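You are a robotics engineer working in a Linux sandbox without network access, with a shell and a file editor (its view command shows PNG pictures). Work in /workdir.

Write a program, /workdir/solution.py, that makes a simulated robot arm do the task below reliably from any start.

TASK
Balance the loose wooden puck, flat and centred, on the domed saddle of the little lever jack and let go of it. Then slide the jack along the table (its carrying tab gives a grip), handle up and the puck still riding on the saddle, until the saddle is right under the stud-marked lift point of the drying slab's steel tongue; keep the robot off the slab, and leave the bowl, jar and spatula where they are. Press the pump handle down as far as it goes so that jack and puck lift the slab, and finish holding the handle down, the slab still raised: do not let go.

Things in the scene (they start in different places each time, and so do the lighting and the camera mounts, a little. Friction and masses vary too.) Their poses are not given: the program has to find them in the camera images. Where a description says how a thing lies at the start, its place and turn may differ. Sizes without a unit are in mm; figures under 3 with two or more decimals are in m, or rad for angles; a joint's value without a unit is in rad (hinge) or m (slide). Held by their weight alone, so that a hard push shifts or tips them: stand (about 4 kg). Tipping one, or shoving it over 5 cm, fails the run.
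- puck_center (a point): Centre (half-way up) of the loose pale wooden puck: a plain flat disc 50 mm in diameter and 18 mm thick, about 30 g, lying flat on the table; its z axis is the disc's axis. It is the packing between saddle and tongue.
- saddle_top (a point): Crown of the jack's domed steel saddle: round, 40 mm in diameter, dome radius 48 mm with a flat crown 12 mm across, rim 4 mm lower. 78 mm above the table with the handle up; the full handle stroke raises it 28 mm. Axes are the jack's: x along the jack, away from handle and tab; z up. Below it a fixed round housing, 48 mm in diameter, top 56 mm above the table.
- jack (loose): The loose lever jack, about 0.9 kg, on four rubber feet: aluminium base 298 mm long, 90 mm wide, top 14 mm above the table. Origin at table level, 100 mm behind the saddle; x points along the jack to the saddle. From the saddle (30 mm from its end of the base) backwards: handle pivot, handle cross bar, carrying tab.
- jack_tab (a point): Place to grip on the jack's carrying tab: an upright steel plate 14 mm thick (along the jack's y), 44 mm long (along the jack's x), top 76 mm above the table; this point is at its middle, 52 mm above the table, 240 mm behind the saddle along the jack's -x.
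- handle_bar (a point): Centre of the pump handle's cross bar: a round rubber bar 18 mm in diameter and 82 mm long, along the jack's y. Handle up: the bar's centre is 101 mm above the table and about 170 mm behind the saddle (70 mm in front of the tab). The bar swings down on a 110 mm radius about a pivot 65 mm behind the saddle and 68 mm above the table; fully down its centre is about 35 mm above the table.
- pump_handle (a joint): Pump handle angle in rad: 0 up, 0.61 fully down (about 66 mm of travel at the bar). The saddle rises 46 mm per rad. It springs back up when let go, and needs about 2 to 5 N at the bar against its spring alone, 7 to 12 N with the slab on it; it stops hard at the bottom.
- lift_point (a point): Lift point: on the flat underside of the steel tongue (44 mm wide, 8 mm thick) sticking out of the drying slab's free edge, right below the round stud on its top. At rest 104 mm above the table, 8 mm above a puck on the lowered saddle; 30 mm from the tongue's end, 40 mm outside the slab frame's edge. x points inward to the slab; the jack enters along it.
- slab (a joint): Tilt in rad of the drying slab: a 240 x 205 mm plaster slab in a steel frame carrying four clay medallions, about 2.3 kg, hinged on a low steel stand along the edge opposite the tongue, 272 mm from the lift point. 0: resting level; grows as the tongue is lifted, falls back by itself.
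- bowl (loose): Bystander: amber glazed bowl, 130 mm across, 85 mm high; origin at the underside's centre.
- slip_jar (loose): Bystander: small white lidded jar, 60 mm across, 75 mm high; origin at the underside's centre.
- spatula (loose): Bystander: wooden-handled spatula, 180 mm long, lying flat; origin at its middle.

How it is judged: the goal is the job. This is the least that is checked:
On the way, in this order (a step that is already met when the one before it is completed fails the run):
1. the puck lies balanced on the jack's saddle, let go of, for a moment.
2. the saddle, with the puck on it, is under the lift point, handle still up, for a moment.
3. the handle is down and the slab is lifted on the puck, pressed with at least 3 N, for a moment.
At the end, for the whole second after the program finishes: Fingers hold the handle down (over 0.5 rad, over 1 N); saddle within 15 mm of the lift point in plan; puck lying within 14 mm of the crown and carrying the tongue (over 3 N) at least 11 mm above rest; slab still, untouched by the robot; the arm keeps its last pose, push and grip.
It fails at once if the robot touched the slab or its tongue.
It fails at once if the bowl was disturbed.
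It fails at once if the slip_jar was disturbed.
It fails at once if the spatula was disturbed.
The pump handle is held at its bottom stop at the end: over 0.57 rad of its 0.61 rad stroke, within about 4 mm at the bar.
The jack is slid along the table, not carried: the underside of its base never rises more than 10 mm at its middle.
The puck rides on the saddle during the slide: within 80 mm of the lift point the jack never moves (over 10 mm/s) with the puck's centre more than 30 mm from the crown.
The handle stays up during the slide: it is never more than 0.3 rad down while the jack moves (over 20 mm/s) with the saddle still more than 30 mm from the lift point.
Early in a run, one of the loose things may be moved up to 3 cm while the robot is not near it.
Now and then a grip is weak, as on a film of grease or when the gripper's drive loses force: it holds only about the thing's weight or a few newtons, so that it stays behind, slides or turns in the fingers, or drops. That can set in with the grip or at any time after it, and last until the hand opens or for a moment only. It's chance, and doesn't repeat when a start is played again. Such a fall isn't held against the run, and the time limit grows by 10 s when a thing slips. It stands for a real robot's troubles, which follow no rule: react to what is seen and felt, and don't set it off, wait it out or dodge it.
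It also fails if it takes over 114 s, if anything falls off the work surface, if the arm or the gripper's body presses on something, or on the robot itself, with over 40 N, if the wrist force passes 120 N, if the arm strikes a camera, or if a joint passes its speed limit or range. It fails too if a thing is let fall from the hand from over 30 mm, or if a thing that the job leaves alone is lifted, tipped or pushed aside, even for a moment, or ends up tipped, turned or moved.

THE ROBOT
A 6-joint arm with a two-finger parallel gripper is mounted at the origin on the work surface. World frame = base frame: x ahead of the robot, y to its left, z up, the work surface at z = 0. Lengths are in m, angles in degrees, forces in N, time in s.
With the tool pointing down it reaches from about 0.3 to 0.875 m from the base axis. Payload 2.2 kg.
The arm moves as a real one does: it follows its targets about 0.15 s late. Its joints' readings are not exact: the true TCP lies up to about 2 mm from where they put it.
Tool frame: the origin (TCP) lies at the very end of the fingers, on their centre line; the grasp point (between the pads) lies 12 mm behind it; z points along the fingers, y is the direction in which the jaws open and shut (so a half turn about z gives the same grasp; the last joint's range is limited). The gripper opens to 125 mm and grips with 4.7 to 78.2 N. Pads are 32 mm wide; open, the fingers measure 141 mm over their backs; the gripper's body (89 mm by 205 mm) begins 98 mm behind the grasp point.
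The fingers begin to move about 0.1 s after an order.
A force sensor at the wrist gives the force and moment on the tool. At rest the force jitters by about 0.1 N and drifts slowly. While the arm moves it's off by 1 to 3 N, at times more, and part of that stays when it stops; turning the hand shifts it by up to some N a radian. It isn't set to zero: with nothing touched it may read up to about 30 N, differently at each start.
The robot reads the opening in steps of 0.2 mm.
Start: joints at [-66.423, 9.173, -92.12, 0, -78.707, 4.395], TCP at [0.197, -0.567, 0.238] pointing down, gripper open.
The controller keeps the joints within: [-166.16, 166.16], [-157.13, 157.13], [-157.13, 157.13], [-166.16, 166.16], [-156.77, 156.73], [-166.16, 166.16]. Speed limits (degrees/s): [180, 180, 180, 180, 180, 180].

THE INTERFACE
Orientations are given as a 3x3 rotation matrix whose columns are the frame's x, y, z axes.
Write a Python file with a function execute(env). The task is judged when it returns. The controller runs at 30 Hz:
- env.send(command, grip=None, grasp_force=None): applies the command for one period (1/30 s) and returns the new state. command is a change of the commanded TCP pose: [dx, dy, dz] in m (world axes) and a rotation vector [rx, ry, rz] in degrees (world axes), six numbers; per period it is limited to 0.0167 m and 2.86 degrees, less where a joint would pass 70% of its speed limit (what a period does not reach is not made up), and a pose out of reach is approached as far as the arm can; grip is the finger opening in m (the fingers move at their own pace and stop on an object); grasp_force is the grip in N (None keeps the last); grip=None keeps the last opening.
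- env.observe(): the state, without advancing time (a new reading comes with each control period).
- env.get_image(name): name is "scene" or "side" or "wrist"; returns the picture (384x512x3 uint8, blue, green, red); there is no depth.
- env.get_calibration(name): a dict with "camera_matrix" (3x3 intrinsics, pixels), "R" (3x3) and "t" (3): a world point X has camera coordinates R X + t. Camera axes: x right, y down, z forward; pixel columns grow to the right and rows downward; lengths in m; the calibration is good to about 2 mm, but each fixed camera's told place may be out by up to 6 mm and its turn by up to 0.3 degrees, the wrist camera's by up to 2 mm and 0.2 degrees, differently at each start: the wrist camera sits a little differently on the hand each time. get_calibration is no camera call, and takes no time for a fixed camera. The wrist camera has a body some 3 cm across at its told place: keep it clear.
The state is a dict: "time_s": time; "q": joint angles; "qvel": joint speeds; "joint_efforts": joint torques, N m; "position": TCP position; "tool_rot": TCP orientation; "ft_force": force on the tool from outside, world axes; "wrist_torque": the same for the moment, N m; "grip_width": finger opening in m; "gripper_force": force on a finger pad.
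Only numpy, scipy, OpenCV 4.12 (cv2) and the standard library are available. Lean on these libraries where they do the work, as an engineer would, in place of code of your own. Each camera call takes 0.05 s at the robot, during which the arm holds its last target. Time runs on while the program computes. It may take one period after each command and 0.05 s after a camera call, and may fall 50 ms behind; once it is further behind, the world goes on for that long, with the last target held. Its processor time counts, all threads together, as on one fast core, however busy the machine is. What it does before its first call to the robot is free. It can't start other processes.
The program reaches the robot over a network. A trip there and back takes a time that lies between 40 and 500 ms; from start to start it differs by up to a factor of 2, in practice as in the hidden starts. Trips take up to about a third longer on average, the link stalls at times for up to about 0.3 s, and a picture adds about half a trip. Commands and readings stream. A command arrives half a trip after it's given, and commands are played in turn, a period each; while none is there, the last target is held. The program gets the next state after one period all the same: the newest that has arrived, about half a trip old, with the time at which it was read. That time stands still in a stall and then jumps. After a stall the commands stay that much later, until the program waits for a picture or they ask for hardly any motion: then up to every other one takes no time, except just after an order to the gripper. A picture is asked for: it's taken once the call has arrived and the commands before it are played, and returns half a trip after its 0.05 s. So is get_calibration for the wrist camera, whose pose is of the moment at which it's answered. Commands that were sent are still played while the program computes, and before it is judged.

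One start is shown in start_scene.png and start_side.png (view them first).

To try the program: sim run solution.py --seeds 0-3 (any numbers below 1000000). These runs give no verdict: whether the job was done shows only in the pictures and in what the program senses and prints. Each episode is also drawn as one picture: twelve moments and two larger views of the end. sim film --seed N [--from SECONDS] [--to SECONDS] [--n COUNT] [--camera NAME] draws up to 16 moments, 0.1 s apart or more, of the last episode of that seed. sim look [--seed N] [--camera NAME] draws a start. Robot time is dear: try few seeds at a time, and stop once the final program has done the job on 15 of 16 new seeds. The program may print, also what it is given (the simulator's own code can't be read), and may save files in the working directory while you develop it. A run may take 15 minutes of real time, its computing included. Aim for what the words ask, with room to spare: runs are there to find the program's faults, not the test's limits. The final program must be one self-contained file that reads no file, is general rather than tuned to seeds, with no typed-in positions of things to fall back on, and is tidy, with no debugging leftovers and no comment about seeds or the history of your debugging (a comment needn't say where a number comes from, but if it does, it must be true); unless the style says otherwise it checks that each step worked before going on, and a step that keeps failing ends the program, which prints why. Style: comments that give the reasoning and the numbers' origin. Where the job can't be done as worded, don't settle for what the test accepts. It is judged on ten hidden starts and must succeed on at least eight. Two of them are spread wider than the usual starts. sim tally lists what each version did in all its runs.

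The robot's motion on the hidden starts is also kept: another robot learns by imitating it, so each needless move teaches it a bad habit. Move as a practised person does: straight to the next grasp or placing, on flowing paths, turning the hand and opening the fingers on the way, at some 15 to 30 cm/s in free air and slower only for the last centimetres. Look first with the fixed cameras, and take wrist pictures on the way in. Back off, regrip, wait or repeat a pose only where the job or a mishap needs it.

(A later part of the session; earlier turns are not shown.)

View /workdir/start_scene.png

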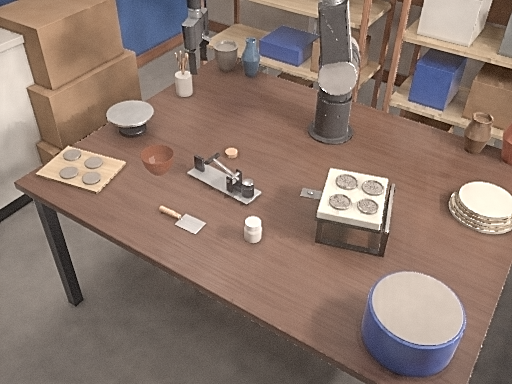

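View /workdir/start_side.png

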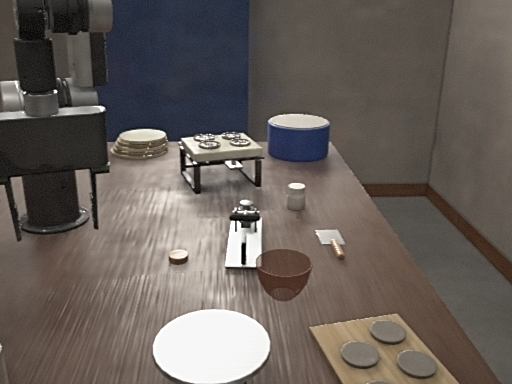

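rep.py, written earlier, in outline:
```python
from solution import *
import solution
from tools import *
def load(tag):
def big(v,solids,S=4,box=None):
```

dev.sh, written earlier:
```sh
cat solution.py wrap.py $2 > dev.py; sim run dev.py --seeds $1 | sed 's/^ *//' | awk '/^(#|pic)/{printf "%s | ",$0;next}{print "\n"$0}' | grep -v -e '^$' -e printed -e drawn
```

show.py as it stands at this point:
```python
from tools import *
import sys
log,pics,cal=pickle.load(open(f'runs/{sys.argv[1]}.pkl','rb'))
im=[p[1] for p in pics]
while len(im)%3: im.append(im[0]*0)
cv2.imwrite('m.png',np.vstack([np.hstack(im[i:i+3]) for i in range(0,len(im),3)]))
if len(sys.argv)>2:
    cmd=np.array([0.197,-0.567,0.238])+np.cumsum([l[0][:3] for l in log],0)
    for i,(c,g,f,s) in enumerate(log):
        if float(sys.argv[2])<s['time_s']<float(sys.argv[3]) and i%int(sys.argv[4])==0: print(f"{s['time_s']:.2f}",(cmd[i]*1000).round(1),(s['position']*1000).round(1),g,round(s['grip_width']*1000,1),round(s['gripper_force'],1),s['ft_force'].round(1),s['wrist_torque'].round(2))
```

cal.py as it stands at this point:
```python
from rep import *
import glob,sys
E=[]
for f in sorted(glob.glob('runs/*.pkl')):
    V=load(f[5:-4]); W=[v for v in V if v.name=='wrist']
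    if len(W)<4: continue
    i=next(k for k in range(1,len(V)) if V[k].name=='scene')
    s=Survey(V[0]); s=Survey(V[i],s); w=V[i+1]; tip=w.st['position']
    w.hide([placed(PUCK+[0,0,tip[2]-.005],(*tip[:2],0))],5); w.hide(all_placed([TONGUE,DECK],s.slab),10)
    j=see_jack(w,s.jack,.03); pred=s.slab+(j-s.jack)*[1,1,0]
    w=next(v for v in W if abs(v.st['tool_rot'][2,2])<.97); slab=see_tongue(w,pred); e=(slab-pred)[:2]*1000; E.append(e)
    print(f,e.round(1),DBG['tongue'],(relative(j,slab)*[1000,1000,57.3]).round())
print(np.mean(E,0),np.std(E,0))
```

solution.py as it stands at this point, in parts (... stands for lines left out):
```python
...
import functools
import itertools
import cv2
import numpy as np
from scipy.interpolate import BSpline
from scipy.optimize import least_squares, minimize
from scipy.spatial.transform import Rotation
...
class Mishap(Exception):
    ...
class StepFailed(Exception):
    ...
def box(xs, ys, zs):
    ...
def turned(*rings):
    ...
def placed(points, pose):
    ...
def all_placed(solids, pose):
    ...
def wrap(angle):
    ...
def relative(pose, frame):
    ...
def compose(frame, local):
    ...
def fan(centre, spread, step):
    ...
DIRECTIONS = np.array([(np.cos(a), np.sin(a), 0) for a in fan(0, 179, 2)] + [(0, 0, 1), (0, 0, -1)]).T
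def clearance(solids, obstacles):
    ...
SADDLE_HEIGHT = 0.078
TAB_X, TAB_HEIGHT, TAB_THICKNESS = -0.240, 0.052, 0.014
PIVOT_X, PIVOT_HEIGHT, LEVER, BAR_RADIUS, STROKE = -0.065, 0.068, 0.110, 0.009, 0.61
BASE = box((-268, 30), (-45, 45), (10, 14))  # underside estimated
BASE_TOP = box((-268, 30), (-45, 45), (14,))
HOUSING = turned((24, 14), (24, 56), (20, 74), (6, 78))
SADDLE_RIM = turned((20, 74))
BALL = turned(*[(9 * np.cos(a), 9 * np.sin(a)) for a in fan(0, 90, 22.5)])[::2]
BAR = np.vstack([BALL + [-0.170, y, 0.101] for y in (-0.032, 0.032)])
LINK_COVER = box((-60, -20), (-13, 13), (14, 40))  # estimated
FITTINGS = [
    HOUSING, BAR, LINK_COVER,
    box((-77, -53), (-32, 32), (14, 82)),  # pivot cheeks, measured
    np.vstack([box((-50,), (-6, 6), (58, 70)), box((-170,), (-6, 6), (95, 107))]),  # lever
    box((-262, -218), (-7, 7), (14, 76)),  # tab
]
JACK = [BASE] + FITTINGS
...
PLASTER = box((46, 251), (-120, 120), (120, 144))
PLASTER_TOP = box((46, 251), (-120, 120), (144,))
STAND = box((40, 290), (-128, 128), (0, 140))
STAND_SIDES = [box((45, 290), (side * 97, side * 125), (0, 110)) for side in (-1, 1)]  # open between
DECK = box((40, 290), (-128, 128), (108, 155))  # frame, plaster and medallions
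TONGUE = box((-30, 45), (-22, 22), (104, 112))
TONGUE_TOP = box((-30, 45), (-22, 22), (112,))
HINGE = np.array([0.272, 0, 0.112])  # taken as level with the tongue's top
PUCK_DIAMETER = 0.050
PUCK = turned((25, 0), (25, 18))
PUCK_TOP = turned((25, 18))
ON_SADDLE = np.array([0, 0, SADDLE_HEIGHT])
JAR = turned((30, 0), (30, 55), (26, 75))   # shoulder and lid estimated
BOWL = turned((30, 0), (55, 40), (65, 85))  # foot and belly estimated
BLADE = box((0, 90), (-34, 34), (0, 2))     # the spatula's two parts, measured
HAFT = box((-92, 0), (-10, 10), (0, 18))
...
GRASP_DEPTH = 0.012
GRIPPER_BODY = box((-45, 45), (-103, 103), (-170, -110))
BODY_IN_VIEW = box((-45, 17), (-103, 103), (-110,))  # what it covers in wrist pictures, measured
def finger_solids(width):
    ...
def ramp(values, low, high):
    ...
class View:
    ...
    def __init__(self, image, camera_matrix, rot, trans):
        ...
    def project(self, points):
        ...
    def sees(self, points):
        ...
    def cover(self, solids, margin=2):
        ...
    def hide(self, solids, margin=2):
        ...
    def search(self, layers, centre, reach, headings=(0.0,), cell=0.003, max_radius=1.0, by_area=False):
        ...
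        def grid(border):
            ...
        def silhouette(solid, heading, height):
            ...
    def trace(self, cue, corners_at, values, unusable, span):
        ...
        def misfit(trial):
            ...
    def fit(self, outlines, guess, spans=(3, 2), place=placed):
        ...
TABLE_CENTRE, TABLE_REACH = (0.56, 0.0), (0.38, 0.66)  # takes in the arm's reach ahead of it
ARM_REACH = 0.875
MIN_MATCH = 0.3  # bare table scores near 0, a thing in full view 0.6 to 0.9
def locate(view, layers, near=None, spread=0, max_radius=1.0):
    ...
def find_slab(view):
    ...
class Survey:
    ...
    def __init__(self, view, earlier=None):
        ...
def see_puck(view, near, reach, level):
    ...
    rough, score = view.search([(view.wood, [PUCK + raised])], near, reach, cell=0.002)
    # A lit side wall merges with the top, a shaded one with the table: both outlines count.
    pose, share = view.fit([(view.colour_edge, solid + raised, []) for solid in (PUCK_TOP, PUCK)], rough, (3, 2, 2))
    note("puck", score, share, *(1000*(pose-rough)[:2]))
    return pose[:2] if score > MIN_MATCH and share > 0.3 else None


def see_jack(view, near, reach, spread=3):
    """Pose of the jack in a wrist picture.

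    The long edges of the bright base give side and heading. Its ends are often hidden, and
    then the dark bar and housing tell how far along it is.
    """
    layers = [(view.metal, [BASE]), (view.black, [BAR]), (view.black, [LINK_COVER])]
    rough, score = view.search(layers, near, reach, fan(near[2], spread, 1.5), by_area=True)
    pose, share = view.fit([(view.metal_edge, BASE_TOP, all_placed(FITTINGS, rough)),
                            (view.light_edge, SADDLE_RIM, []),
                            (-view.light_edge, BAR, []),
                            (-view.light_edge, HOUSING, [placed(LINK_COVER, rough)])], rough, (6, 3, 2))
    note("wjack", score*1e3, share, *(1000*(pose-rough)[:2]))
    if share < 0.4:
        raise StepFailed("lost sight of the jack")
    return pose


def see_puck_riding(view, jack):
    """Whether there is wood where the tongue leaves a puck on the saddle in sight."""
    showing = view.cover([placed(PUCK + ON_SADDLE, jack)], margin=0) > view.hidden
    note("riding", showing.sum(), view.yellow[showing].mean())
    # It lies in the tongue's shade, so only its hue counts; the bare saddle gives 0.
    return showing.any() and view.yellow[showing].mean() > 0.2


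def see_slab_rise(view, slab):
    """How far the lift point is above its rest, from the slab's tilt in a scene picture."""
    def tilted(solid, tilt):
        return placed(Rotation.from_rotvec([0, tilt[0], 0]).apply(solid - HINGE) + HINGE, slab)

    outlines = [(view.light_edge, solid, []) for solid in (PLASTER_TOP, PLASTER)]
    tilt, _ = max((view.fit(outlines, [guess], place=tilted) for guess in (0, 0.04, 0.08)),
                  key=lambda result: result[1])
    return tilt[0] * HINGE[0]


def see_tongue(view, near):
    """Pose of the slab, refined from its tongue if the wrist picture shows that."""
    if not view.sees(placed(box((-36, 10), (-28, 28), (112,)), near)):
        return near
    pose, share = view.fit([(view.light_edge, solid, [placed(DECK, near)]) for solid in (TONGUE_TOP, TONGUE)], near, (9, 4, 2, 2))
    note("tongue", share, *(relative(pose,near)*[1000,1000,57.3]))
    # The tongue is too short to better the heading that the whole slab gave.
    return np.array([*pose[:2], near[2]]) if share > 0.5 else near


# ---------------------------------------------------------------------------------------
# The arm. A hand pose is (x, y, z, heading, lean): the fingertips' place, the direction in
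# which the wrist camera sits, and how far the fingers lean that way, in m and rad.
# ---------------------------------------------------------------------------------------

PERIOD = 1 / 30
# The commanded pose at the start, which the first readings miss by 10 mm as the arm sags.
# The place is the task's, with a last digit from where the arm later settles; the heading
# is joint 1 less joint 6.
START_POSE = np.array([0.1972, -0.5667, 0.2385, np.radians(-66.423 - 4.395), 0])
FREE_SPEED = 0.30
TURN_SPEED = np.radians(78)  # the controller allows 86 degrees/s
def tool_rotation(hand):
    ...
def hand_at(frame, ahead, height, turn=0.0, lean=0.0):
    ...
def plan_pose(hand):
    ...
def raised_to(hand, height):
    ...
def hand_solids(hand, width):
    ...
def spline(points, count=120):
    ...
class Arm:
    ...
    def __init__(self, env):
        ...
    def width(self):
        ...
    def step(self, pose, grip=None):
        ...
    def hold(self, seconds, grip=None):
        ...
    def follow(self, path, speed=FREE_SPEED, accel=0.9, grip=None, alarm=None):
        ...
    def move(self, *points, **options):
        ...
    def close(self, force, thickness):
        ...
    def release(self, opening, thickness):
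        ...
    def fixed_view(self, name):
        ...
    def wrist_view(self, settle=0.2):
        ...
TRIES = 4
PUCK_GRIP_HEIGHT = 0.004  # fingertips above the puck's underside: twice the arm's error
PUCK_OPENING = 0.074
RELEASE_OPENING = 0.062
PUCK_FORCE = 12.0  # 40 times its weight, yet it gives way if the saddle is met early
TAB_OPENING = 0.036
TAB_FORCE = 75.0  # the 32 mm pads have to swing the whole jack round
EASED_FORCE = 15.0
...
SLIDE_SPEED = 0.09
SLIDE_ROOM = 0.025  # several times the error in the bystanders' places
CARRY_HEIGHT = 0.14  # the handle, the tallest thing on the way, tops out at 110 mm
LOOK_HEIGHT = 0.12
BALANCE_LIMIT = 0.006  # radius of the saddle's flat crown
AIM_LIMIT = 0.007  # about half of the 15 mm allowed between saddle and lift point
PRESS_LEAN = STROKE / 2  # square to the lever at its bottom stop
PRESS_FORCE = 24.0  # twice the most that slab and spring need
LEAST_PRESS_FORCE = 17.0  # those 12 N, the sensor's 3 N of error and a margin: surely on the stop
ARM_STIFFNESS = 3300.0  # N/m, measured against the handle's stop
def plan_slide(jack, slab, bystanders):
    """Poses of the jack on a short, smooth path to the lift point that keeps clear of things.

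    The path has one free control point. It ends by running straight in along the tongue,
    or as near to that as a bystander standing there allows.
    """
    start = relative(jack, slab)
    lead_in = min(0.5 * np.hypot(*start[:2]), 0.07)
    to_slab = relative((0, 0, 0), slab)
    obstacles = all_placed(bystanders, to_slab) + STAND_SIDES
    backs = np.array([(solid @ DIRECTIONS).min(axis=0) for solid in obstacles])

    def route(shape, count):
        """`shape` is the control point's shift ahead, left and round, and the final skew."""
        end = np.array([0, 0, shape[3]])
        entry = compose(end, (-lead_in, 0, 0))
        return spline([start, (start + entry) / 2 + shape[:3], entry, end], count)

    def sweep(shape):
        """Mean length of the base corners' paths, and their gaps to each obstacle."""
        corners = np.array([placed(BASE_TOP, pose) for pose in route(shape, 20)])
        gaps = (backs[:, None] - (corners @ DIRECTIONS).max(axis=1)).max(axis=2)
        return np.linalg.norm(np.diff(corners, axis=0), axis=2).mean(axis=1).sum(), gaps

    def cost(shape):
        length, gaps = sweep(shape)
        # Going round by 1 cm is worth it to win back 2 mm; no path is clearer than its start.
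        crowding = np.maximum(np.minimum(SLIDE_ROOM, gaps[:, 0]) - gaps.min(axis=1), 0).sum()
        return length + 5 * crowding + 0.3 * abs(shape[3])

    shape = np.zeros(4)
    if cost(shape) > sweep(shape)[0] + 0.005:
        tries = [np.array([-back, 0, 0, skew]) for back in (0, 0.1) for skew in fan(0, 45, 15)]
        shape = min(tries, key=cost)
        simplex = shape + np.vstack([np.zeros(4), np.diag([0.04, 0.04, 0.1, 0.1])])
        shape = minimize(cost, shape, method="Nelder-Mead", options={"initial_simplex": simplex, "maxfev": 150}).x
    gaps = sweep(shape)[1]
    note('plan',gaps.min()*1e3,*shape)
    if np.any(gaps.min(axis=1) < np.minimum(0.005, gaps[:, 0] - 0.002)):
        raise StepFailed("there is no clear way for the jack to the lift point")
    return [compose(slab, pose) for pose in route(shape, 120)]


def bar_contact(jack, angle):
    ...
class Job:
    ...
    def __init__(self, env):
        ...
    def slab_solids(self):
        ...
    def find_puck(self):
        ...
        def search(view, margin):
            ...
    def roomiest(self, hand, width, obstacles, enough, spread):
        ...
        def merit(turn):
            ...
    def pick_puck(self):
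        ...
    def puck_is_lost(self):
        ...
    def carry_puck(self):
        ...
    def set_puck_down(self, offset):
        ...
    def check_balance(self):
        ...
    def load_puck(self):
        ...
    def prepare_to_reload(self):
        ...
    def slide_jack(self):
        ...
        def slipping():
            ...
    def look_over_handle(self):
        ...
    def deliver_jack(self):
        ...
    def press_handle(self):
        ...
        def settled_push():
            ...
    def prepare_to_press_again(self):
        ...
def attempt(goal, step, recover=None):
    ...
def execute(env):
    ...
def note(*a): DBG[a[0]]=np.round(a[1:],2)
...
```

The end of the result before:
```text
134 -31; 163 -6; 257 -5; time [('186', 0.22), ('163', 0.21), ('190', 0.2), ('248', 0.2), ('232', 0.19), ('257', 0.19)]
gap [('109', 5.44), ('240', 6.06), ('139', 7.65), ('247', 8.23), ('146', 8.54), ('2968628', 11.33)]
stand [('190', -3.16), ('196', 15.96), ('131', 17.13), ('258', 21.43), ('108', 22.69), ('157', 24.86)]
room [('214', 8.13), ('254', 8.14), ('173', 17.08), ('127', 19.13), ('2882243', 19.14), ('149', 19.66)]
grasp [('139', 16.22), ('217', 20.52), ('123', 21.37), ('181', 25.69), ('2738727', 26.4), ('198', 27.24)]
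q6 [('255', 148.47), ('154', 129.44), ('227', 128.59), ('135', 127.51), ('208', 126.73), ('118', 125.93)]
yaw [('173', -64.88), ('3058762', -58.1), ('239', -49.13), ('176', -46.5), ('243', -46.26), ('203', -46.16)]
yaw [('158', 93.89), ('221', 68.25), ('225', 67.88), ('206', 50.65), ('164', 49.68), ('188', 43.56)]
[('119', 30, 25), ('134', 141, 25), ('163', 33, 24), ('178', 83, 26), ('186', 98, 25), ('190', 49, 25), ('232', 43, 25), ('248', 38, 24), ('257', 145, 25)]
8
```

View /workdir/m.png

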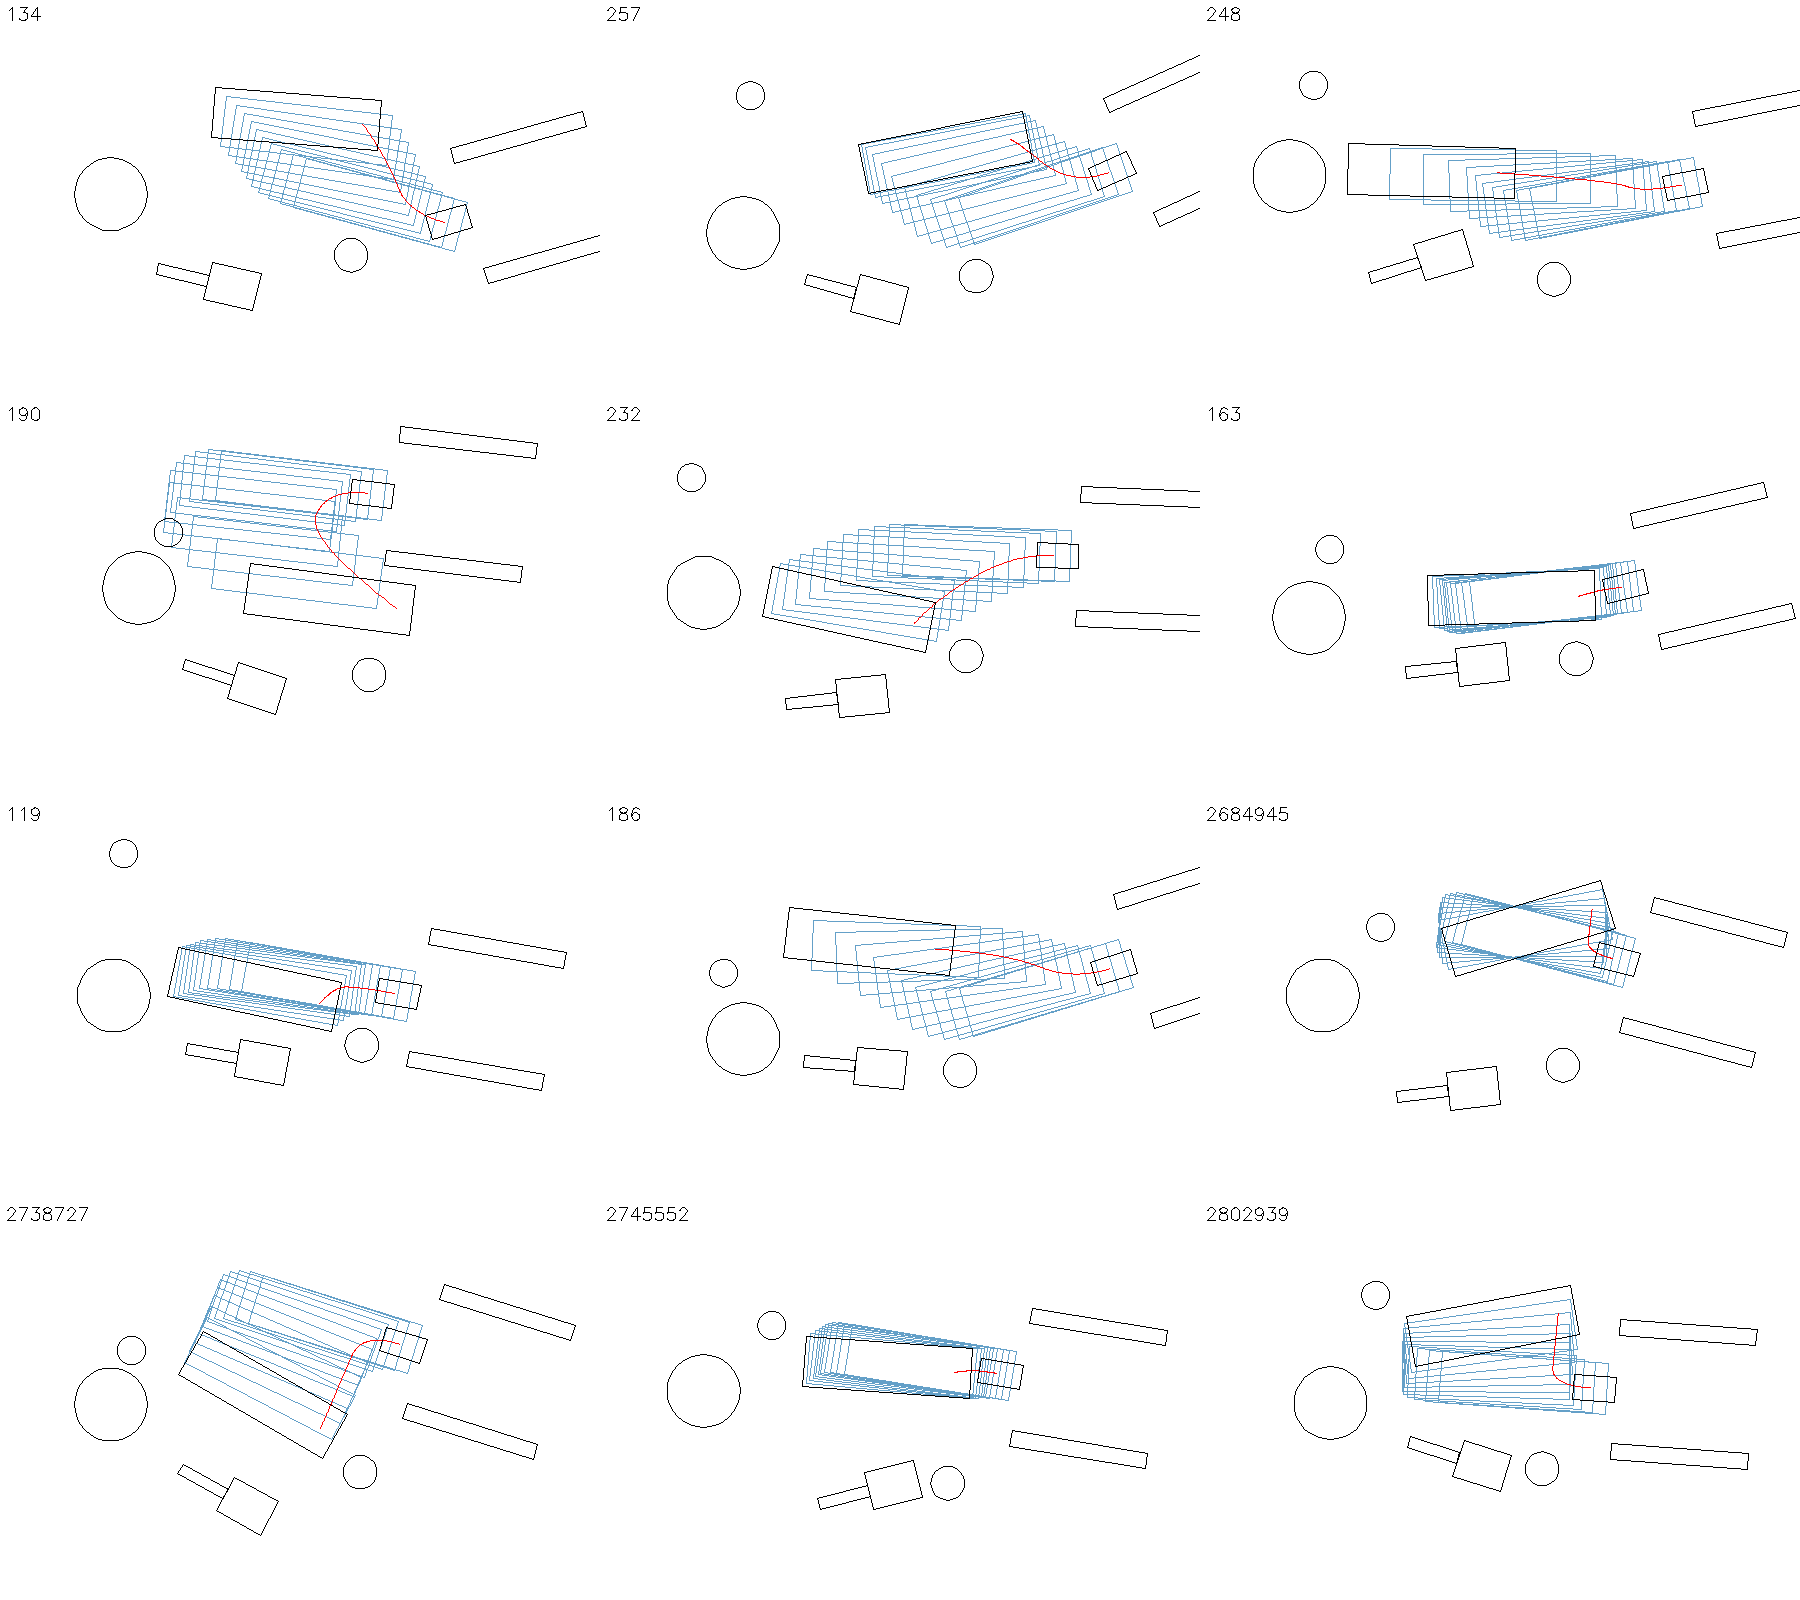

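```bash
cd /workdir; python3 - <<'E'
s=open('solution.py').read()
s=s.replace('''        corners = np.array([placed(BASE_TOP, pose) for pose in route(shape, 20)])
''','''        poses = route(shape, 48)
        turns = Rotation.from_rotvec(poses * [0, 0, 1]).as_matrix()
        corners = BASE_TOP @ turns.transpose(0, 2, 1) + poses[:, None] * [1, 1, 0]
''').replace('''[np.array([-back, 0, 0, skew]) for back in (0, 0.1) for skew in fan(0, 45, 15)]''','''[np.array([-back, left, 0, skew])
                 for back, left, skew in itertools.product((0, 0.1), (0, start[1] / 2), fan(0, 45, 15))]''')
open('solution.py','w').write(s)
E
OMP_NUM_THREADS=1 python3 t9.py | head -3; bash dev.sh 134,119,6,139
```

```text
134 -31; 163 -6; 257 -5; time [('190', 0.34), ('119', 0.32), ('186', 0.32), ('257', 0.32), ('163', 0.31), ('232', 0.31)]
gap [('109', 5.44), ('240', 6.06), ('139', 7.65), ('247', 8.23), ('146', 8.54), ('2968628', 11.33)]
stand [('196', 15.96), ('131', 17.13), ('258', 21.43), ('108', 22.69), ('157', 24.86), ('190', 25.2)]
seed 134: ran (19.68 s, 0.38 s of it while the program computed)
peaks (forces smoothed over 0.04 s; joint_speed as a share of its limit): {'wrist_N': 20.99, 'joint_speed': 0.34}
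pic scene 0.425 | # slab 0.89 2.53 1.18 | # jack 0.78 1.00 | # spatula 0.73 | # jar 0.90 | # bowl 0.76 | pic side 0.8833 | # findpuck 0.58 | pic wrist 3.4667 | # puck 0.95 0.86 -0.50 0.55 | pic scene 7.575 | pic wrist 7.9167 | # puck 0.88 0.65 -0.76 0.19 | # jack 0.74 0.98 | # spatula 0.72 | # jar 0.90 | # bowl 0.77 | # wjack 2.03 0.70 -0.83 -3.06 | # drift 5.17 -0.06 0.00 0.40 0.12 0.78 | # room -0.24 99.67 | # back 0.00 | pic wrist 11.1917 | # puck 0.92 0.70 -1.42 -1.20 | # wjack 3.17 0.95 0.09 2.05 | # balance -0.20 -0.51 | # plan 25.11 -0.00 0.04 0.03 -0.54 | pic wrist 18.2 | # slide_plan 0.00 0.00 -30.71 | # tongue 0.44 5.35 1.26 0.12 | # wjack 3.41 0.65 -0.03 -1.47 | # slide_err -1.27 1.19 -31.12 | # FINAL -1.27 1.19 -31.12 | # riding 326.00 0.08 | 
stopped: the puck fell off at the tongue, where the jack may not move without it
tag 2653651
seed 119: ran (19.99 s, 0.4 s of it while the program computed)
peaks (forces smoothed over 0.04 s; joint_speed as a share of its limit): {'wrist_N': 25.34, 'joint_speed': 0.3}
pic scene 0.4083 | # slab 0.78 2.12 0.98 | # jack 0.77 0.97 | # spatula 0.75 | # jar 0.72 | # bowl 0.81 | # findpuck 0.79 | pic wrist 2.5667 | # puck 0.94 0.93 0.66 -0.01 | pic scene 6.3583 | pic wrist 6.6667 | # puck 0.90 0.76 -0.82 -0.37 | # jack 0.77 0.95 | # spatula 0.73 | # jar 0.80 | # bowl 0.76 | # wjack 1.79 0.86 0.03 0.08 | # drift 12.03 3.08 0.00 0.26 -0.13 -1.23 | # room -0.42 80.25 | # back 0.00 | pic wrist 9.8667 | # puck 0.95 0.78 0.50 -0.75 | # wjack 3.21 0.87 -0.22 1.24 | # balance 1.12 -0.52 | # plan 16.91 -0.00 0.01 0.03 -0.02 | pic wrist 16.0917 | # slide_plan 0.00 -0.00 -0.86 | # tongue 0.76 -0.02 0.53 -0.15 | # wjack 3.12 0.79 0.97 2.15 | # slide_err -1.51 -0.16 -0.93 | # FINAL -1.49 -0.69 -0.93 | # riding 194.00 0.40 | # push0 24.09 | # push 24.09 -2.47 | pic scene 18.6 | 
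holding the handle down with 24 N, slab raised by 22 mm
tag 3341216
seed 6: ran (17.34 s, 0.32 s of it while the program computed)
peaks (forces smoothed over 0.04 s; joint_speed as a share of its limit): {'wrist_N': 10.65, 'joint_speed': 0.28}
pic scene 0.4 | # slab 0.81 2.15 0.99 | # jack 0.65 1.00 | # spatula 0.67 | # jar 0.90 | # bowl 0.75 | # findpuck 0.74 | pic wrist 2.75 | # puck 0.94 0.86 -0.07 0.75 | pic scene 6.9167 | pic wrist 7.225 | # puck 0.85 0.56 -1.30 -0.78 | # jack 0.62 1.00 | # spatula 0.63 | # jar 0.90 | # bowl 0.85 | # wjack 2.00 0.88 -1.62 1.21 | # drift -4.62 -1.79 -0.00 -0.02 -0.64 -0.83 | # room -9.90 18.35 | # back 0.01 | pic wrist 10.45 | # puck 0.87 0.90 -0.17 1.44 | # wjack 3.26 0.88 -0.30 0.53 | # balance 1.90 -0.13 | # plan 54.11 0.00 0.00 0.00 0.00 | pic wrist 15.8667 | # slide_plan -0.00 0.00 0.00 | # tongue 0.90 0.81 0.97 0.06 | # wjack 3.20 0.78 0.59 -1.66 | # slide_err 0.44 -0.86 0.24 | # FINAL -0.37 -1.83 0.24 | # riding 170.00 0.01 | 
stopped: the puck fell off at the tongue, where the jack may not move without it
tag 2882243
seed 139: ran (20.06 s, 0.33 s of it while the program computed)
peaks (forces smoothed over 0.04 s; joint_speed as a share of its limit): {'wrist_N': 61.95, 'joint_speed': 0.33}
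pic scene 0.375 | # slab 0.84 2.15 0.85 | # jack 0.78 1.00 | # spatula 0.75 | # jar 0.89 | # bowl 0.80 | # findpuck 0.72 | pic wrist 2.8 | # puck 0.95 0.96 1.51 0.42 | pic scene 6.425 | pic wrist 6.7167 | # puck 0.89 0.81 0.81 -0.50 | # jack 0.76 1.00 | # spatula 0.74 | # jar 0.90 | # bowl 0.81 | # wjack 1.76 0.86 -0.46 1.71 | # drift 11.54 1.71 0.00 0.54 -4.33 -1.48 | # room -0.35 283.11 | # back 0.00 | pic wrist 9.7917 | # puck 0.94 0.78 -0.59 -1.89 | # wjack 3.27 0.90 -0.20 0.73 | # balance 4.28 1.03 | # plan -4.85 0.00 0.00 0.00 0.00 | pic wrist 18.5917 | # slide_plan 0.00 0.00 0.00 | # tongue 0.94 -2.93 1.83 -0.28 | # wjack 3.38 0.90 -0.00 0.24 | # slide_err 2.23 0.87 0.07 | # FINAL 5.16 -0.95 0.07 | # riding 14.00 0.00 | 
stopped: the puck fell off at the tongue, where the jack may not move without it
tag 3139233
4 run
```

```bash
cd /workdir; python3 -c "
from rep import *
r=[]
for t in (2653651,2882243,3139233):
    W=[v for v in load(t) if v.name=='wrist']; r.append(np.hstack([W[0].im,W[1].im,cv2.resize(W[3].im[:128,200:371],(512,384),interpolation=cv2.INTER_CUBIC)]))
cv2.imwrite('m2.png',np.vstack(r))
"; python3 - <<'E'
import pickle,numpy as np
for t in (2653651,3139233):
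    log,pics,cal=pickle.load(open(f'/workdir/runs/{t}.pkl','rb'))
    F=np.array([l[3]['ft_force'] for l in log]); F-=F[0]; n=np.linalg.norm(F,axis=1); i=n.argmax()
    print(t,[ (round(l[3]['time_s'],2)) for l in log[i:i+1]])
    for l,f in list(zip(log,F))[max(i-12,0):i+14:2]: print(round(l[3]['time_s'],2),(l[3]['position']*1000).round(1),f.round(1),round(l[3]['grip_width']*1e3,1),round(l[3]['gripper_force']))
E
```

View /workdir/m2.png

```text
2653651 [14.56]
14.16 [ 487.7 -148.1   41.5] [-7.9  0.3 14.7] 13.8 75
14.22 [ 492.3 -144.3   41.5] [-8.4  0.3 15.5] 13.8 75
14.28 [ 496.4 -141.1   41.5] [-8.1  0.7 16.6] 13.8 75
14.36 [ 501.7 -137.1   41.5] [-7.4  0.2 16.1] 13.8 75
14.43 [ 506.4 -133.6   41.5] [-7.7 -0.4 17.3] 13.8 75
14.49 [ 511.3 -130.2   41.5] [-8. -0. 18.] 13.8 75
14.56 [ 516.2 -126.9   41.5] [-7.8  0.  18.8] 13.8 75
14.62 [ 520.5 -124.    41.5] [-8.4  0.  17.5] 13.8 75
14.69 [ 526.1 -120.4   41.5] [-8.4  0.9 18.1] 13.8 75
14.76 [ 531.1 -117.1   41.6] [-9.2 -0.2 17.5] 13.8 75
14.82 [ 536.  -113.7   41.5] [-8.7 -0.4 17.6] 13.8 75
14.89 [ 540.9 -110.1   41.5] [-8.3 -2.  18.2] 13.8 75
14.96 [ 545.6 -106.4   41.5] [-8.3 -1.2 18. ] 13.8 75
3139233 [4.17]
3.75 [ 536.4 -408.6   36.4] [ -5.1 -10.2   9. ] 73.9 5
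3.83 [ 537.3 -409.4   23.5] [-3.  -9.9  8.4] 73.9 5
3.89 [ 537.3 -409.9   16.1] [ -3.5 -11.7   9.9] 73.9 5
3.97 [ 537.5 -410.    15.3] [-10.2  -7.7  38.1] 73.9 21
4.03 [ 537.5 -410.    15.1] [-10.7  -4.6  46.2] 73.9 24
4.1 [ 537.8 -406.4   14.7] [-9.8 10.1 52.7] 66.4 27
4.17 [ 538.3 -399.1   14.2] [-9.3 22.4 60.1] 51.2 30
4.22 [ 538.6 -398.3   14.2] [-10.9  17.   58.8] 49.6 32
4.3 [ 538.6 -398.4   14.2] [-10.7  16.8  58.4] 49.6 32
4.37 [ 540.2 -400.9   14.2] [-11.7   6.5  33. ] 49.4 23
4.42 [ 543.4 -406.7    9.4] [ 3.5  0.2 17.1] 49.4 12
4.5 [ 541.8 -406.1    8.4] [-2.  -2.9 14.3] 49.6 12
4.57 [ 541.6 -406.1    8.4] [ 1.3 -3.4  8.3] 49.6 12
```

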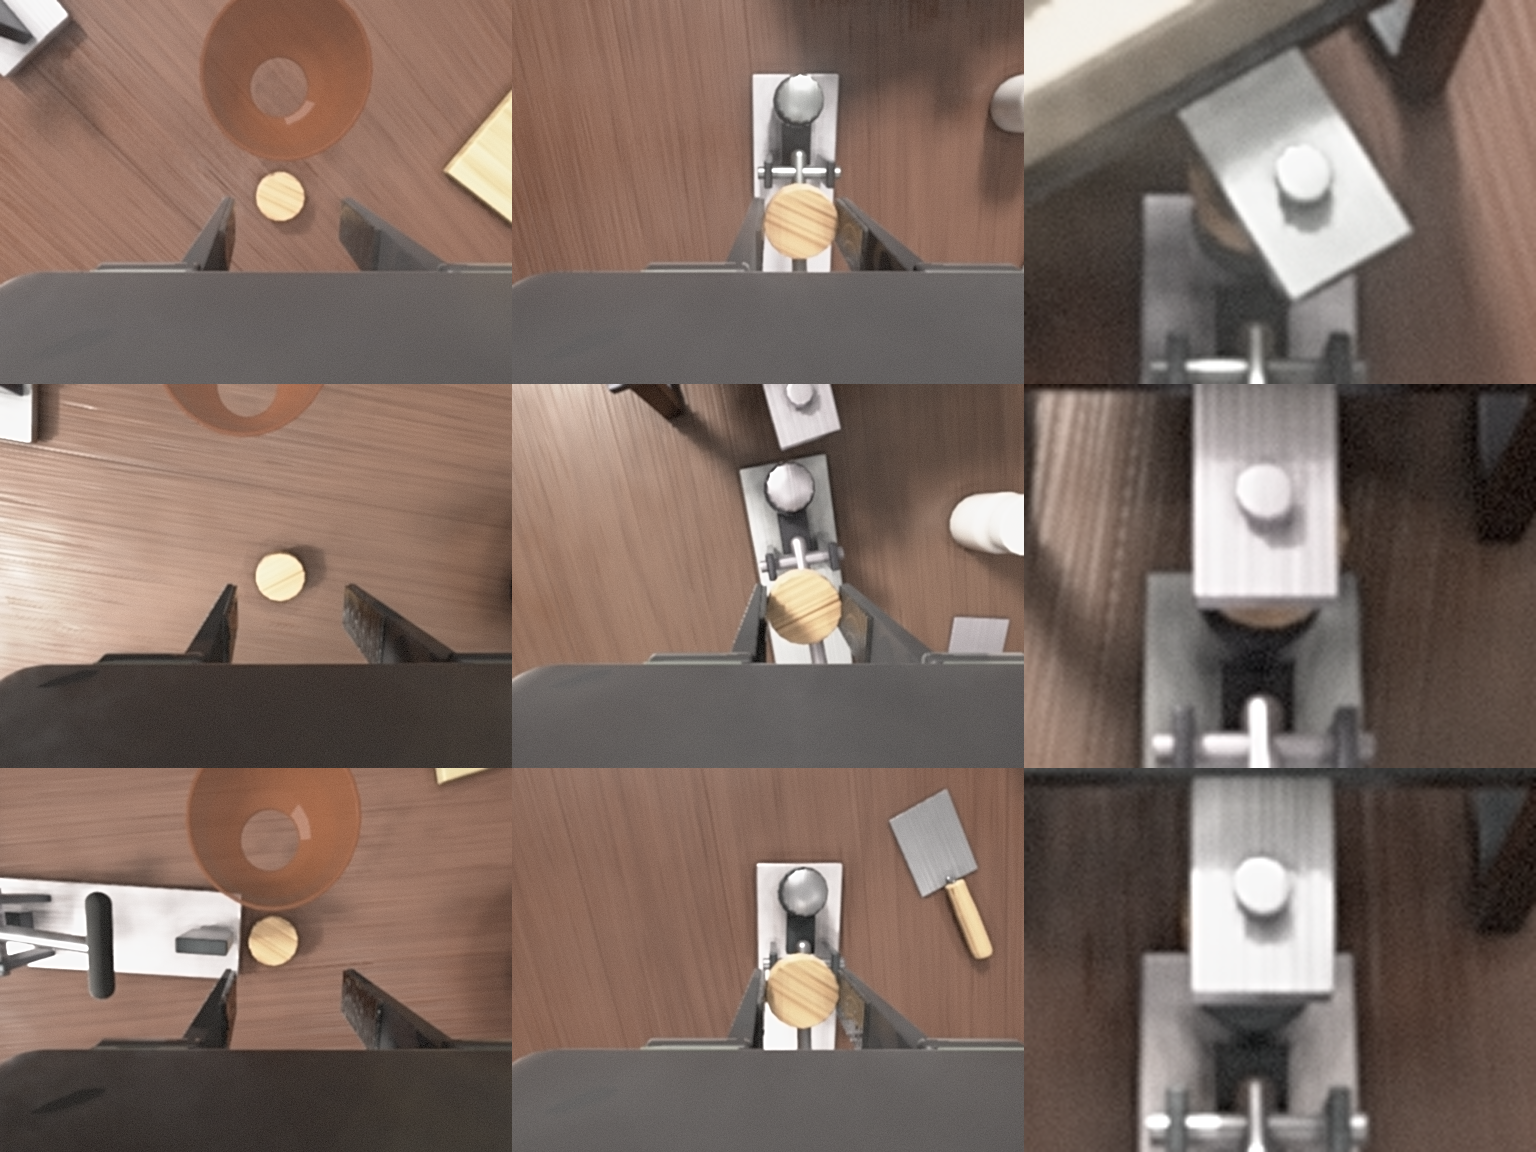

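```bash
cd /workdir; sed -i 's/0.197,-0.567,0.238/0.1972,-0.5667,0.2385/' show.py; python3 show.py 2653651 12 17.3 5; echo; python3 show.py 3139233 11 17.3 7
```

```text
12.12 [ 458.2 -178.5  108. ] [ 461.8 -120.2  149.7] 0.036 36.1 0.0 [-14.5  -5.6  -1.4] [ 0.05  0.05 -0.23]
12.30 [ 458.2 -178.5   67.7] [ 458.7 -161.6  138.6] 0.036 36.1 0.0 [-13.2  -9.    0.3] [-0.09  0.09 -0.22]
12.46 [ 458.2 -178.5   43.8] [ 458.7 -178.2  109.1] 0.036 36.1 0.0 [-12.6  -7.6  -0.1] [-0.01  0.05 -0.22]
12.62 [ 458.2 -178.5   40. ] [ 456.7 -179.3   69.7] 0.036 36.1 0.0 [-13.9  -8.   -1.9] [ 0.04  0.07 -0.21]
12.78 [ 458.2 -178.5   40. ] [ 455.7 -179.    46.1] 0.0 36.1 0.0 [-14.7  -6.5  -3.2] [ 0.06  0.07 -0.23]
12.97 [ 458.2 -178.5   40. ] [ 458.2 -179.8   41.4] 0.0 31.5 0.0 [-13.7  -7.2  -1. ] [ 0.05  0.04 -0.22]
13.12 [ 458.3 -178.4   41.2] [ 459.  -180.    41.3] None 13.8 75.0 [-13.8  -8.3   0.5] [-0.15 -0.02 -0.15]
13.29 [ 460.2 -176.1   41.2] [ 459.  -179.9   41.3] None 13.8 75.0 [-14.4  -9.9   3.5] [-0.52  0.16 -0.17]
13.45 [ 467.3 -168.3   41.2] [ 459.  -179.9   41.4] None 13.8 75.0 [-14.8 -12.    3.4] [-0.95  0.28 -0.18]
13.62 [ 477.8 -157.9   41.2] [ 459.7 -177.9   41.3] None 13.8 75.0 [-17.5 -15.4   7.7] [-1.67  0.72  0.2 ]
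13.79 [ 489.1 -148.1   41.2] [ 465.6 -169.6   41.3] None 13.8 75.1 [-19.  -11.7  10.6] [-0.86  0.81  0.26]
13.96 [ 500.9 -138.8   41.2] [ 474.5 -159.8   41.4] None 13.8 75.1 [-19.9 -13.6  13.1] [-1.13  1.35  0.64]
14.13 [ 513.  -130.    41.2] [ 486.  -149.5   41.4] None 13.8 75.1 [-21.5 -12.9  13.1] [-1.11  1.5   0.68]
14.28 [ 525.5 -121.7   41.2] [ 496.4 -141.1   41.5] None 13.8 75.1 [-22.3 -12.3  15.4] [-1.1   1.58  0.71]
14.46 [ 538.1 -113.4   41.2] [ 508.9 -131.9   41.5] None 13.8 75.2 [-22.  -13.   16.2] [-1.06  1.66  0.74]
14.62 [ 549.7 -104.    41.2] [ 520.5 -124.    41.5] None 13.8 75.2 [-22.6 -12.9  16.3] [-1.02  1.74  0.77]
14.79 [560.2 -93.3  41.2] [ 533.6 -115.4   41.5] None 13.8 75.2 [-22.8 -13.1  15.9] [-1.09  1.72  0.77]
14.96 [569.5 -81.6  41.2] [ 545.6 -106.4   41.5] None 13.8 75.2 [-22.5 -14.2  16.7] [-1.28  1.57  0.68]
15.13 [577.6 -68.9  41.2] [557.1 -95.6  41.5] None 13.8 75.2 [-21.1 -15.7  16.2] [-1.48  1.35  0.56]
15.29 [584.6 -55.7  41.2] [566.4 -84.8  41.5] None 13.8 75.1 [-20.5 -15.5  15.5] [-1.62  1.15  0.41]
15.46 [590.5 -41.9  41.2] [575.6 -72.3  41.5] None 13.8 75.1 [-18.8 -16.3  14.8] [-1.72  0.82  0.22]
15.62 [595.1 -28.8  41.2] [582.4 -60.2  41.5] None 13.8 75.1 [-18.2 -17.3  14.1] [-1.81  0.72  0.15]
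15.80 [597.2 -21.8  41.2] [589.2 -45.4  41.5] None 13.8 75.0 [-18.7 -17.6  13.6] [-1.97  0.58  0.02]
15.96 [597.5 -20.9  41.2] [593.8 -33.5  41.6] None 13.8 75.0 [-17.3 -17.5  13.6] [-2.04  0.46 -0.07]
16.12 [597.5 -20.9  41.2] [596.2 -26.4  41.6] None 13.8 75.0 [-16.7 -18.5  13.7] [-2.12  0.4  -0.12]
16.29 [597.5 -20.9  41.2] [596.6 -25.1  41.6] 0.036 13.8 75.0 [-16.9 -19.2  13.7] [-2.14  0.42 -0.09]
16.45 [597.5 -20.9  41.2] [596.6 -25.   41.6] 0.036 13.8 75.0 [-17.1 -19.   13.8] [-2.11  0.42 -0.07]
16.62 [597.5 -20.9  41.6] [595.3 -19.9  38.5] None 34.1 0.0 [-11.8  -7.8  -1.4] [-0.05 -0.1  -0.21]
16.79 [597.5 -20.9  53.2] [594.9 -19.9  38.6] None 35.9 0.0 [-14.6  -7.7  -1.5] [ 0.02  0.14 -0.21]
16.97 [597.5 -20.9  88. ] [596.6 -20.2  40.9] None 36.1 0.0 [-13.3  -7.6  -2.3] [ 0.03  0.02 -0.21]
17.12 [598.1 -18.7 136.6] [595.8 -20.2  53.5] None 36.1 0.0 [-13.9  -7.8  -1.9] [ 0.04  0.06 -0.2 ]
17.29 [608.9  19.5 158.8] [597.1 -20.2  88.5] None 36.1 0.0 [-14.4  -8.1  -2.2] [ 0.04  0.05 -0.21]

11.17 [ 548.6 -345.1   40. ] [ 547.5 -345.5   57.8] 0.0 36.1 0.0 [  1.1  -5.  -10.2] [ 0.07 -0.14  0.14]
11.39 [ 548.6 -345.1   40. ] [ 548.2 -345.9   41.6] 0.0 36.1 0.0 [ 0.9 -6.8 -8.4] [ 0.05 -0.15  0.14]
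11.62 [ 548.5 -344.9   41.4] [ 548.6 -346.3   41.6] None 13.8 75.0 [-0.5 -6.4 -4.7] [0.04 0.24 0.34]
11.86 [ 545.6 -336.7   41.4] [ 548.6 -346.3   41.6] None 13.8 75.0 [-1.9 -7.8 -2.8] [-0.14  0.52  0.39]
12.09 [ 538.9 -317.9   41.4] [ 548.  -344.4   41.7] None 13.8 75.0 [  2.  -14.6  -6.9] [-1.22 -0.15  0.15]
12.33 [ 531.8 -298.1   41.4] [ 543.  -327.    41.7] None 13.8 75.0 [  3.5 -12.8  -8. ] [-0.85 -0.6  -0.26]
12.57 [ 524.8 -278.3   41.4] [ 536.  -306.7   41.7] None 13.8 75.0 [  2.9 -11.7  -8.7] [-0.88 -0.6  -0.24]
12.80 [ 517.8 -258.5   41.4] [ 528.6 -286.5   41.6] None 13.8 75.0 [  2.6 -11.6 -10.6] [-0.81 -0.5  -0.37]
13.03 [ 510.7 -238.8   41.4] [ 520.9 -265.8   41.5] None 13.8 75.0 [  3.4 -10.8  -9.8] [-0.97 -0.6  -0.32]
13.27 [ 503.7 -219.    41.4] [ 513.1 -244.9   41.4] None 13.8 75.0 [ 1.4 -9.8 -9.2] [-0.85 -0.64 -0.3 ]
13.48 [ 496.7 -199.2   41.4] [ 506.4 -226.3   41.4] None 13.8 75.0 [  3.   -9.8 -12.5] [-0.94 -0.62 -0.29]
13.73 [ 489.7 -179.4   41.4] [ 498.7 -205.    41.4] None 13.8 75.0 [  3.   -9.8 -12.5] [-0.91 -0.6  -0.3 ]
13.97 [ 482.7 -159.6   41.4] [ 491.7 -185.2   41.5] None 13.8 75.0 [  2.4  -9.8 -12.3] [-0.9  -0.58 -0.28]
14.20 [ 475.7 -139.8   41.4] [ 484.7 -165.5   41.5] None 13.8 75.0 [  1.9 -10.5 -11.7] [-0.9  -0.58 -0.26]
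14.43 [ 468.7 -120.    41.4] [ 477.7 -145.7   41.6] None 13.8 75.0 [  2.4  -9.9 -12.4] [-0.89 -0.57 -0.24]
14.67 [ 461.9 -100.1   41.4] [ 470.8 -125.9   41.6] None 13.8 75.0 [  2.2  -9.6 -12.4] [-0.92 -0.58 -0.24]
14.90 [455.9 -80.   41.4] [ 463.8 -105.9   41.5] None 13.8 75.0 [  2.   -9.2 -12.6] [-0.86 -0.56 -0.18]
15.12 [450.9 -59.6  41.4] [458.  -87.3  41.5] None 13.8 75.0 [  1.4  -9.1 -12.3] [-0.82 -0.52 -0.14]
15.37 [446.9 -39.   41.4] [452.2 -65.6  41.5] None 13.8 75.0 [  1.5  -9.4 -12.2] [-0.74 -0.48 -0.09]
15.60 [443.9 -18.2  41.4] [447.8 -45.   41.4] None 13.8 75.0 [  0.8  -8.8 -11.6] [-0.68 -0.44 -0.05]
15.82 [442.2   2.7  41.4] [444.7 -25.1  41.4] None 13.8 75.0 [  1.2  -8.6 -12.7] [-0.64 -0.41 -0.01]
16.06 [441.6  22.9  41.4] [442.5  -4.2  41.4] None 13.8 75.0 [  1.1  -8.8 -11.6] [-0.65 -0.38  0.02]
16.29 [441.8  32.2  41.4] [441.6  16.4  41.4] None 13.8 75.0 [  1.1  -8.6 -11.7] [-0.63 -0.37  0.03]
16.52 [441.8  32.4  41.4] [440.8  29.9  41.2] None 13.8 75.0 [  1.1 -10.3 -10.9] [-0.77 -0.35 -0.01]
16.76 [441.8  32.4  41.4] [441.   31.6  41.2] 0.036 13.8 75.0 [  0.3 -11.2 -10.1] [-0.91 -0.19  0.14]
17.00 [441.8  32.4  41.4] [442.8  33.1  42. ] 0.036 29.4 0.0 [ 1.8 -6.4 -7.9] [ 0.02 -0.17  0.14]
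17.23 [441.8  32.4  53.5] [442.8  33.4  42. ] None 35.9 0.0 [ 1.3 -6.2 -8.7] [ 0.08 -0.14  0.14]
```

```bash
cd /workdir; python3 - <<'E'
s=open('solution.py').read()
a=s.index("def see_puck_riding"); b=s.index("def see_slab_rise")
s=s[:a]+'''def see_saddle_bare(view, jack):
    """Whether a wrist picture shows that the puck is gone. Under the tongue it is all but
    hidden; there this cannot be told, and only the slab's rise proves that it is in place."""
    silhouette = view.cover([placed(PUCK + ON_SADDLE, jack)], margin=0)
    showing = silhouette > view.hidden
    note("riding", showing.sum()/max(silhouette.sum(),1), view.yellow[showing].mean() if showing.any() else -1)
    # It may lie in the tongue's shade, so only the hue counts; a bare saddle gives 0.
    return showing.sum() > 0.4 * silhouette.sum() and view.yellow[showing].mean() < 0.15


'''+s[b:]
a=s.index("def see_tongue"); b=s.index("# -----",a)
s=s[:a]+'''def see_tongue(view, near):
    """Pose of the slab, refined from its tongue if the wrist picture shows that."""
    if not view.sees(placed(box((-34, -10), (-26, 26), (112,)), near)):
        return near
    outlines = [(view.light_edge, solid, [placed(DECK, near)]) for solid in (TONGUE_TOP, TONGUE)]
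    # A narrow look is safer among the jack's edges, a wide one if `near` is poor.
    pose, share = max((view.fit(outlines, near, spans) for spans in ((4, 2, 2), (10, 4, 2, 2))),
                      key=lambda result: result[1])
    note("tongue", share, *(relative(pose,near)*[1000,1000,57.3]))
    # The tongue is too short to better the heading that the whole slab gave.
    return np.array([*pose[:2], near[2]]) if share > 0.5 else near


'''+s[b:]
s=s.replace('''def see_jack(''','''def see_puck_sag(view, centre, level):
    """How far a held puck hangs below `level`, from its apparent size."""
    start = np.array([*centre, level])
    place, _ = view.fit([(view.colour_edge, solid, []) for solid in (PUCK_TOP, PUCK)], start, (3, 2, 2), np.add)
    note("sag",1000*(level-place[2]))
    return level - place[2]


def see_jack(''',1)
open('solution.py','w').write(s)
E
cat > t10.py <<'E'
from rep import *
import glob,sys
for f in sorted(glob.glob('runs/*.pkl')):
    V=load(f[5:-4]); W=[v for v in V if v.name=='wrist']; w=W[1]; w.hidden*=0; tip=w.st['position']; o=[]
    for d in (0,.005,.012):
        lv=tip[2]-.0052+d; c=see_puck(w,tip,.02,lv); o.append(None if c is None else (round(see_puck_sag(w,c,lv)*1000,1),DBG['puck'][1]))
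    print(f,o)
E
python3 t10.py; python3 cal.py
```

```text
runs/2653651.pkl [(np.float64(4.9), np.float64(0.66)), (np.float64(-0.4), np.float64(0.48)), (np.float64(0.1), np.float64(0.46))]
runs/2817980.pkl [(np.float64(3.5), np.float64(0.67)), (np.float64(8.6), np.float64(0.45)), (np.float64(0.9), np.float64(0.35))]
runs/2882243.pkl [(np.float64(2.6), np.float64(0.6)), (np.float64(7.5), np.float64(0.47)), (np.float64(3.5), np.float64(0.53))]
runs/2891532.pkl [(np.float64(1.3), np.float64(0.68)), (np.float64(6.2), np.float64(0.61)), (np.float64(2.6), np.float64(0.47))]
runs/2947330.pkl [(np.float64(3.1), np.float64(0.73)), (np.float64(8.2), np.float64(0.45)), (np.float64(15.0), np.float64(0.35))]
runs/3075824.pkl [(np.float64(4.3), np.float64(0.62)), (np.float64(9.4), np.float64(0.46)), (np.float64(5.9), np.float64(0.38))]
runs/3139233.pkl [(np.float64(7.1), np.float64(0.54)), (np.float64(-3.0), np.float64(0.48)), (np.float64(3.8), np.float64(0.37))]
runs/3273827.pkl [(np.float64(2.0), np.float64(0.66)), (np.float64(7.0), np.float64(0.48)), (np.float64(1.4), np.float64(0.41))]
runs/3341216.pkl [(np.float64(0.9), np.float64(0.77)), (np.float64(6.0), np.float64(0.41)), None]
runs/2653651.pkl [0. 0.] [0.46 2.04 1.28 0.11] [-97. 214. -20.]
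runs/2817980.pkl [-2.1  3.8] [0.87 4.22 1.22 0.38] [-153.  102.   -2.]
runs/2882243.pkl [-1.1  0.7] [0.91 0.8  0.96 0.07] [-56.  20.  -7.]
runs/2891532.pkl [-1.   0.2] [ 0.94 -0.    1.03  0.54] [-118.  -61.   12.]
runs/2947330.pkl [-0.1  3.5] [0.95 3.23 1.25 0.07] [-37.  36.  40.]
runs/3075824.pkl [-3.3  3.9] [ 0.92  4.    3.24 -0.25] [-100. -143.  -10.]
runs/3139233.pkl [-1.9 -2.9] [ 0.94 -2.94  1.81 -0.3 ] [-370. -148.   -6.]
runs/3273827.pkl [-3.6 -0.4] [ 0.87 -0.73  3.52  0.21] [  76. -201.   -0.]
runs/3341216.pkl [-0.5  0.1] [ 0.76 -0.01  0.51 -0.13] [-149.  -24.   -2.]
[-1.5087  0.9838] [1.2373 2.1748]
```

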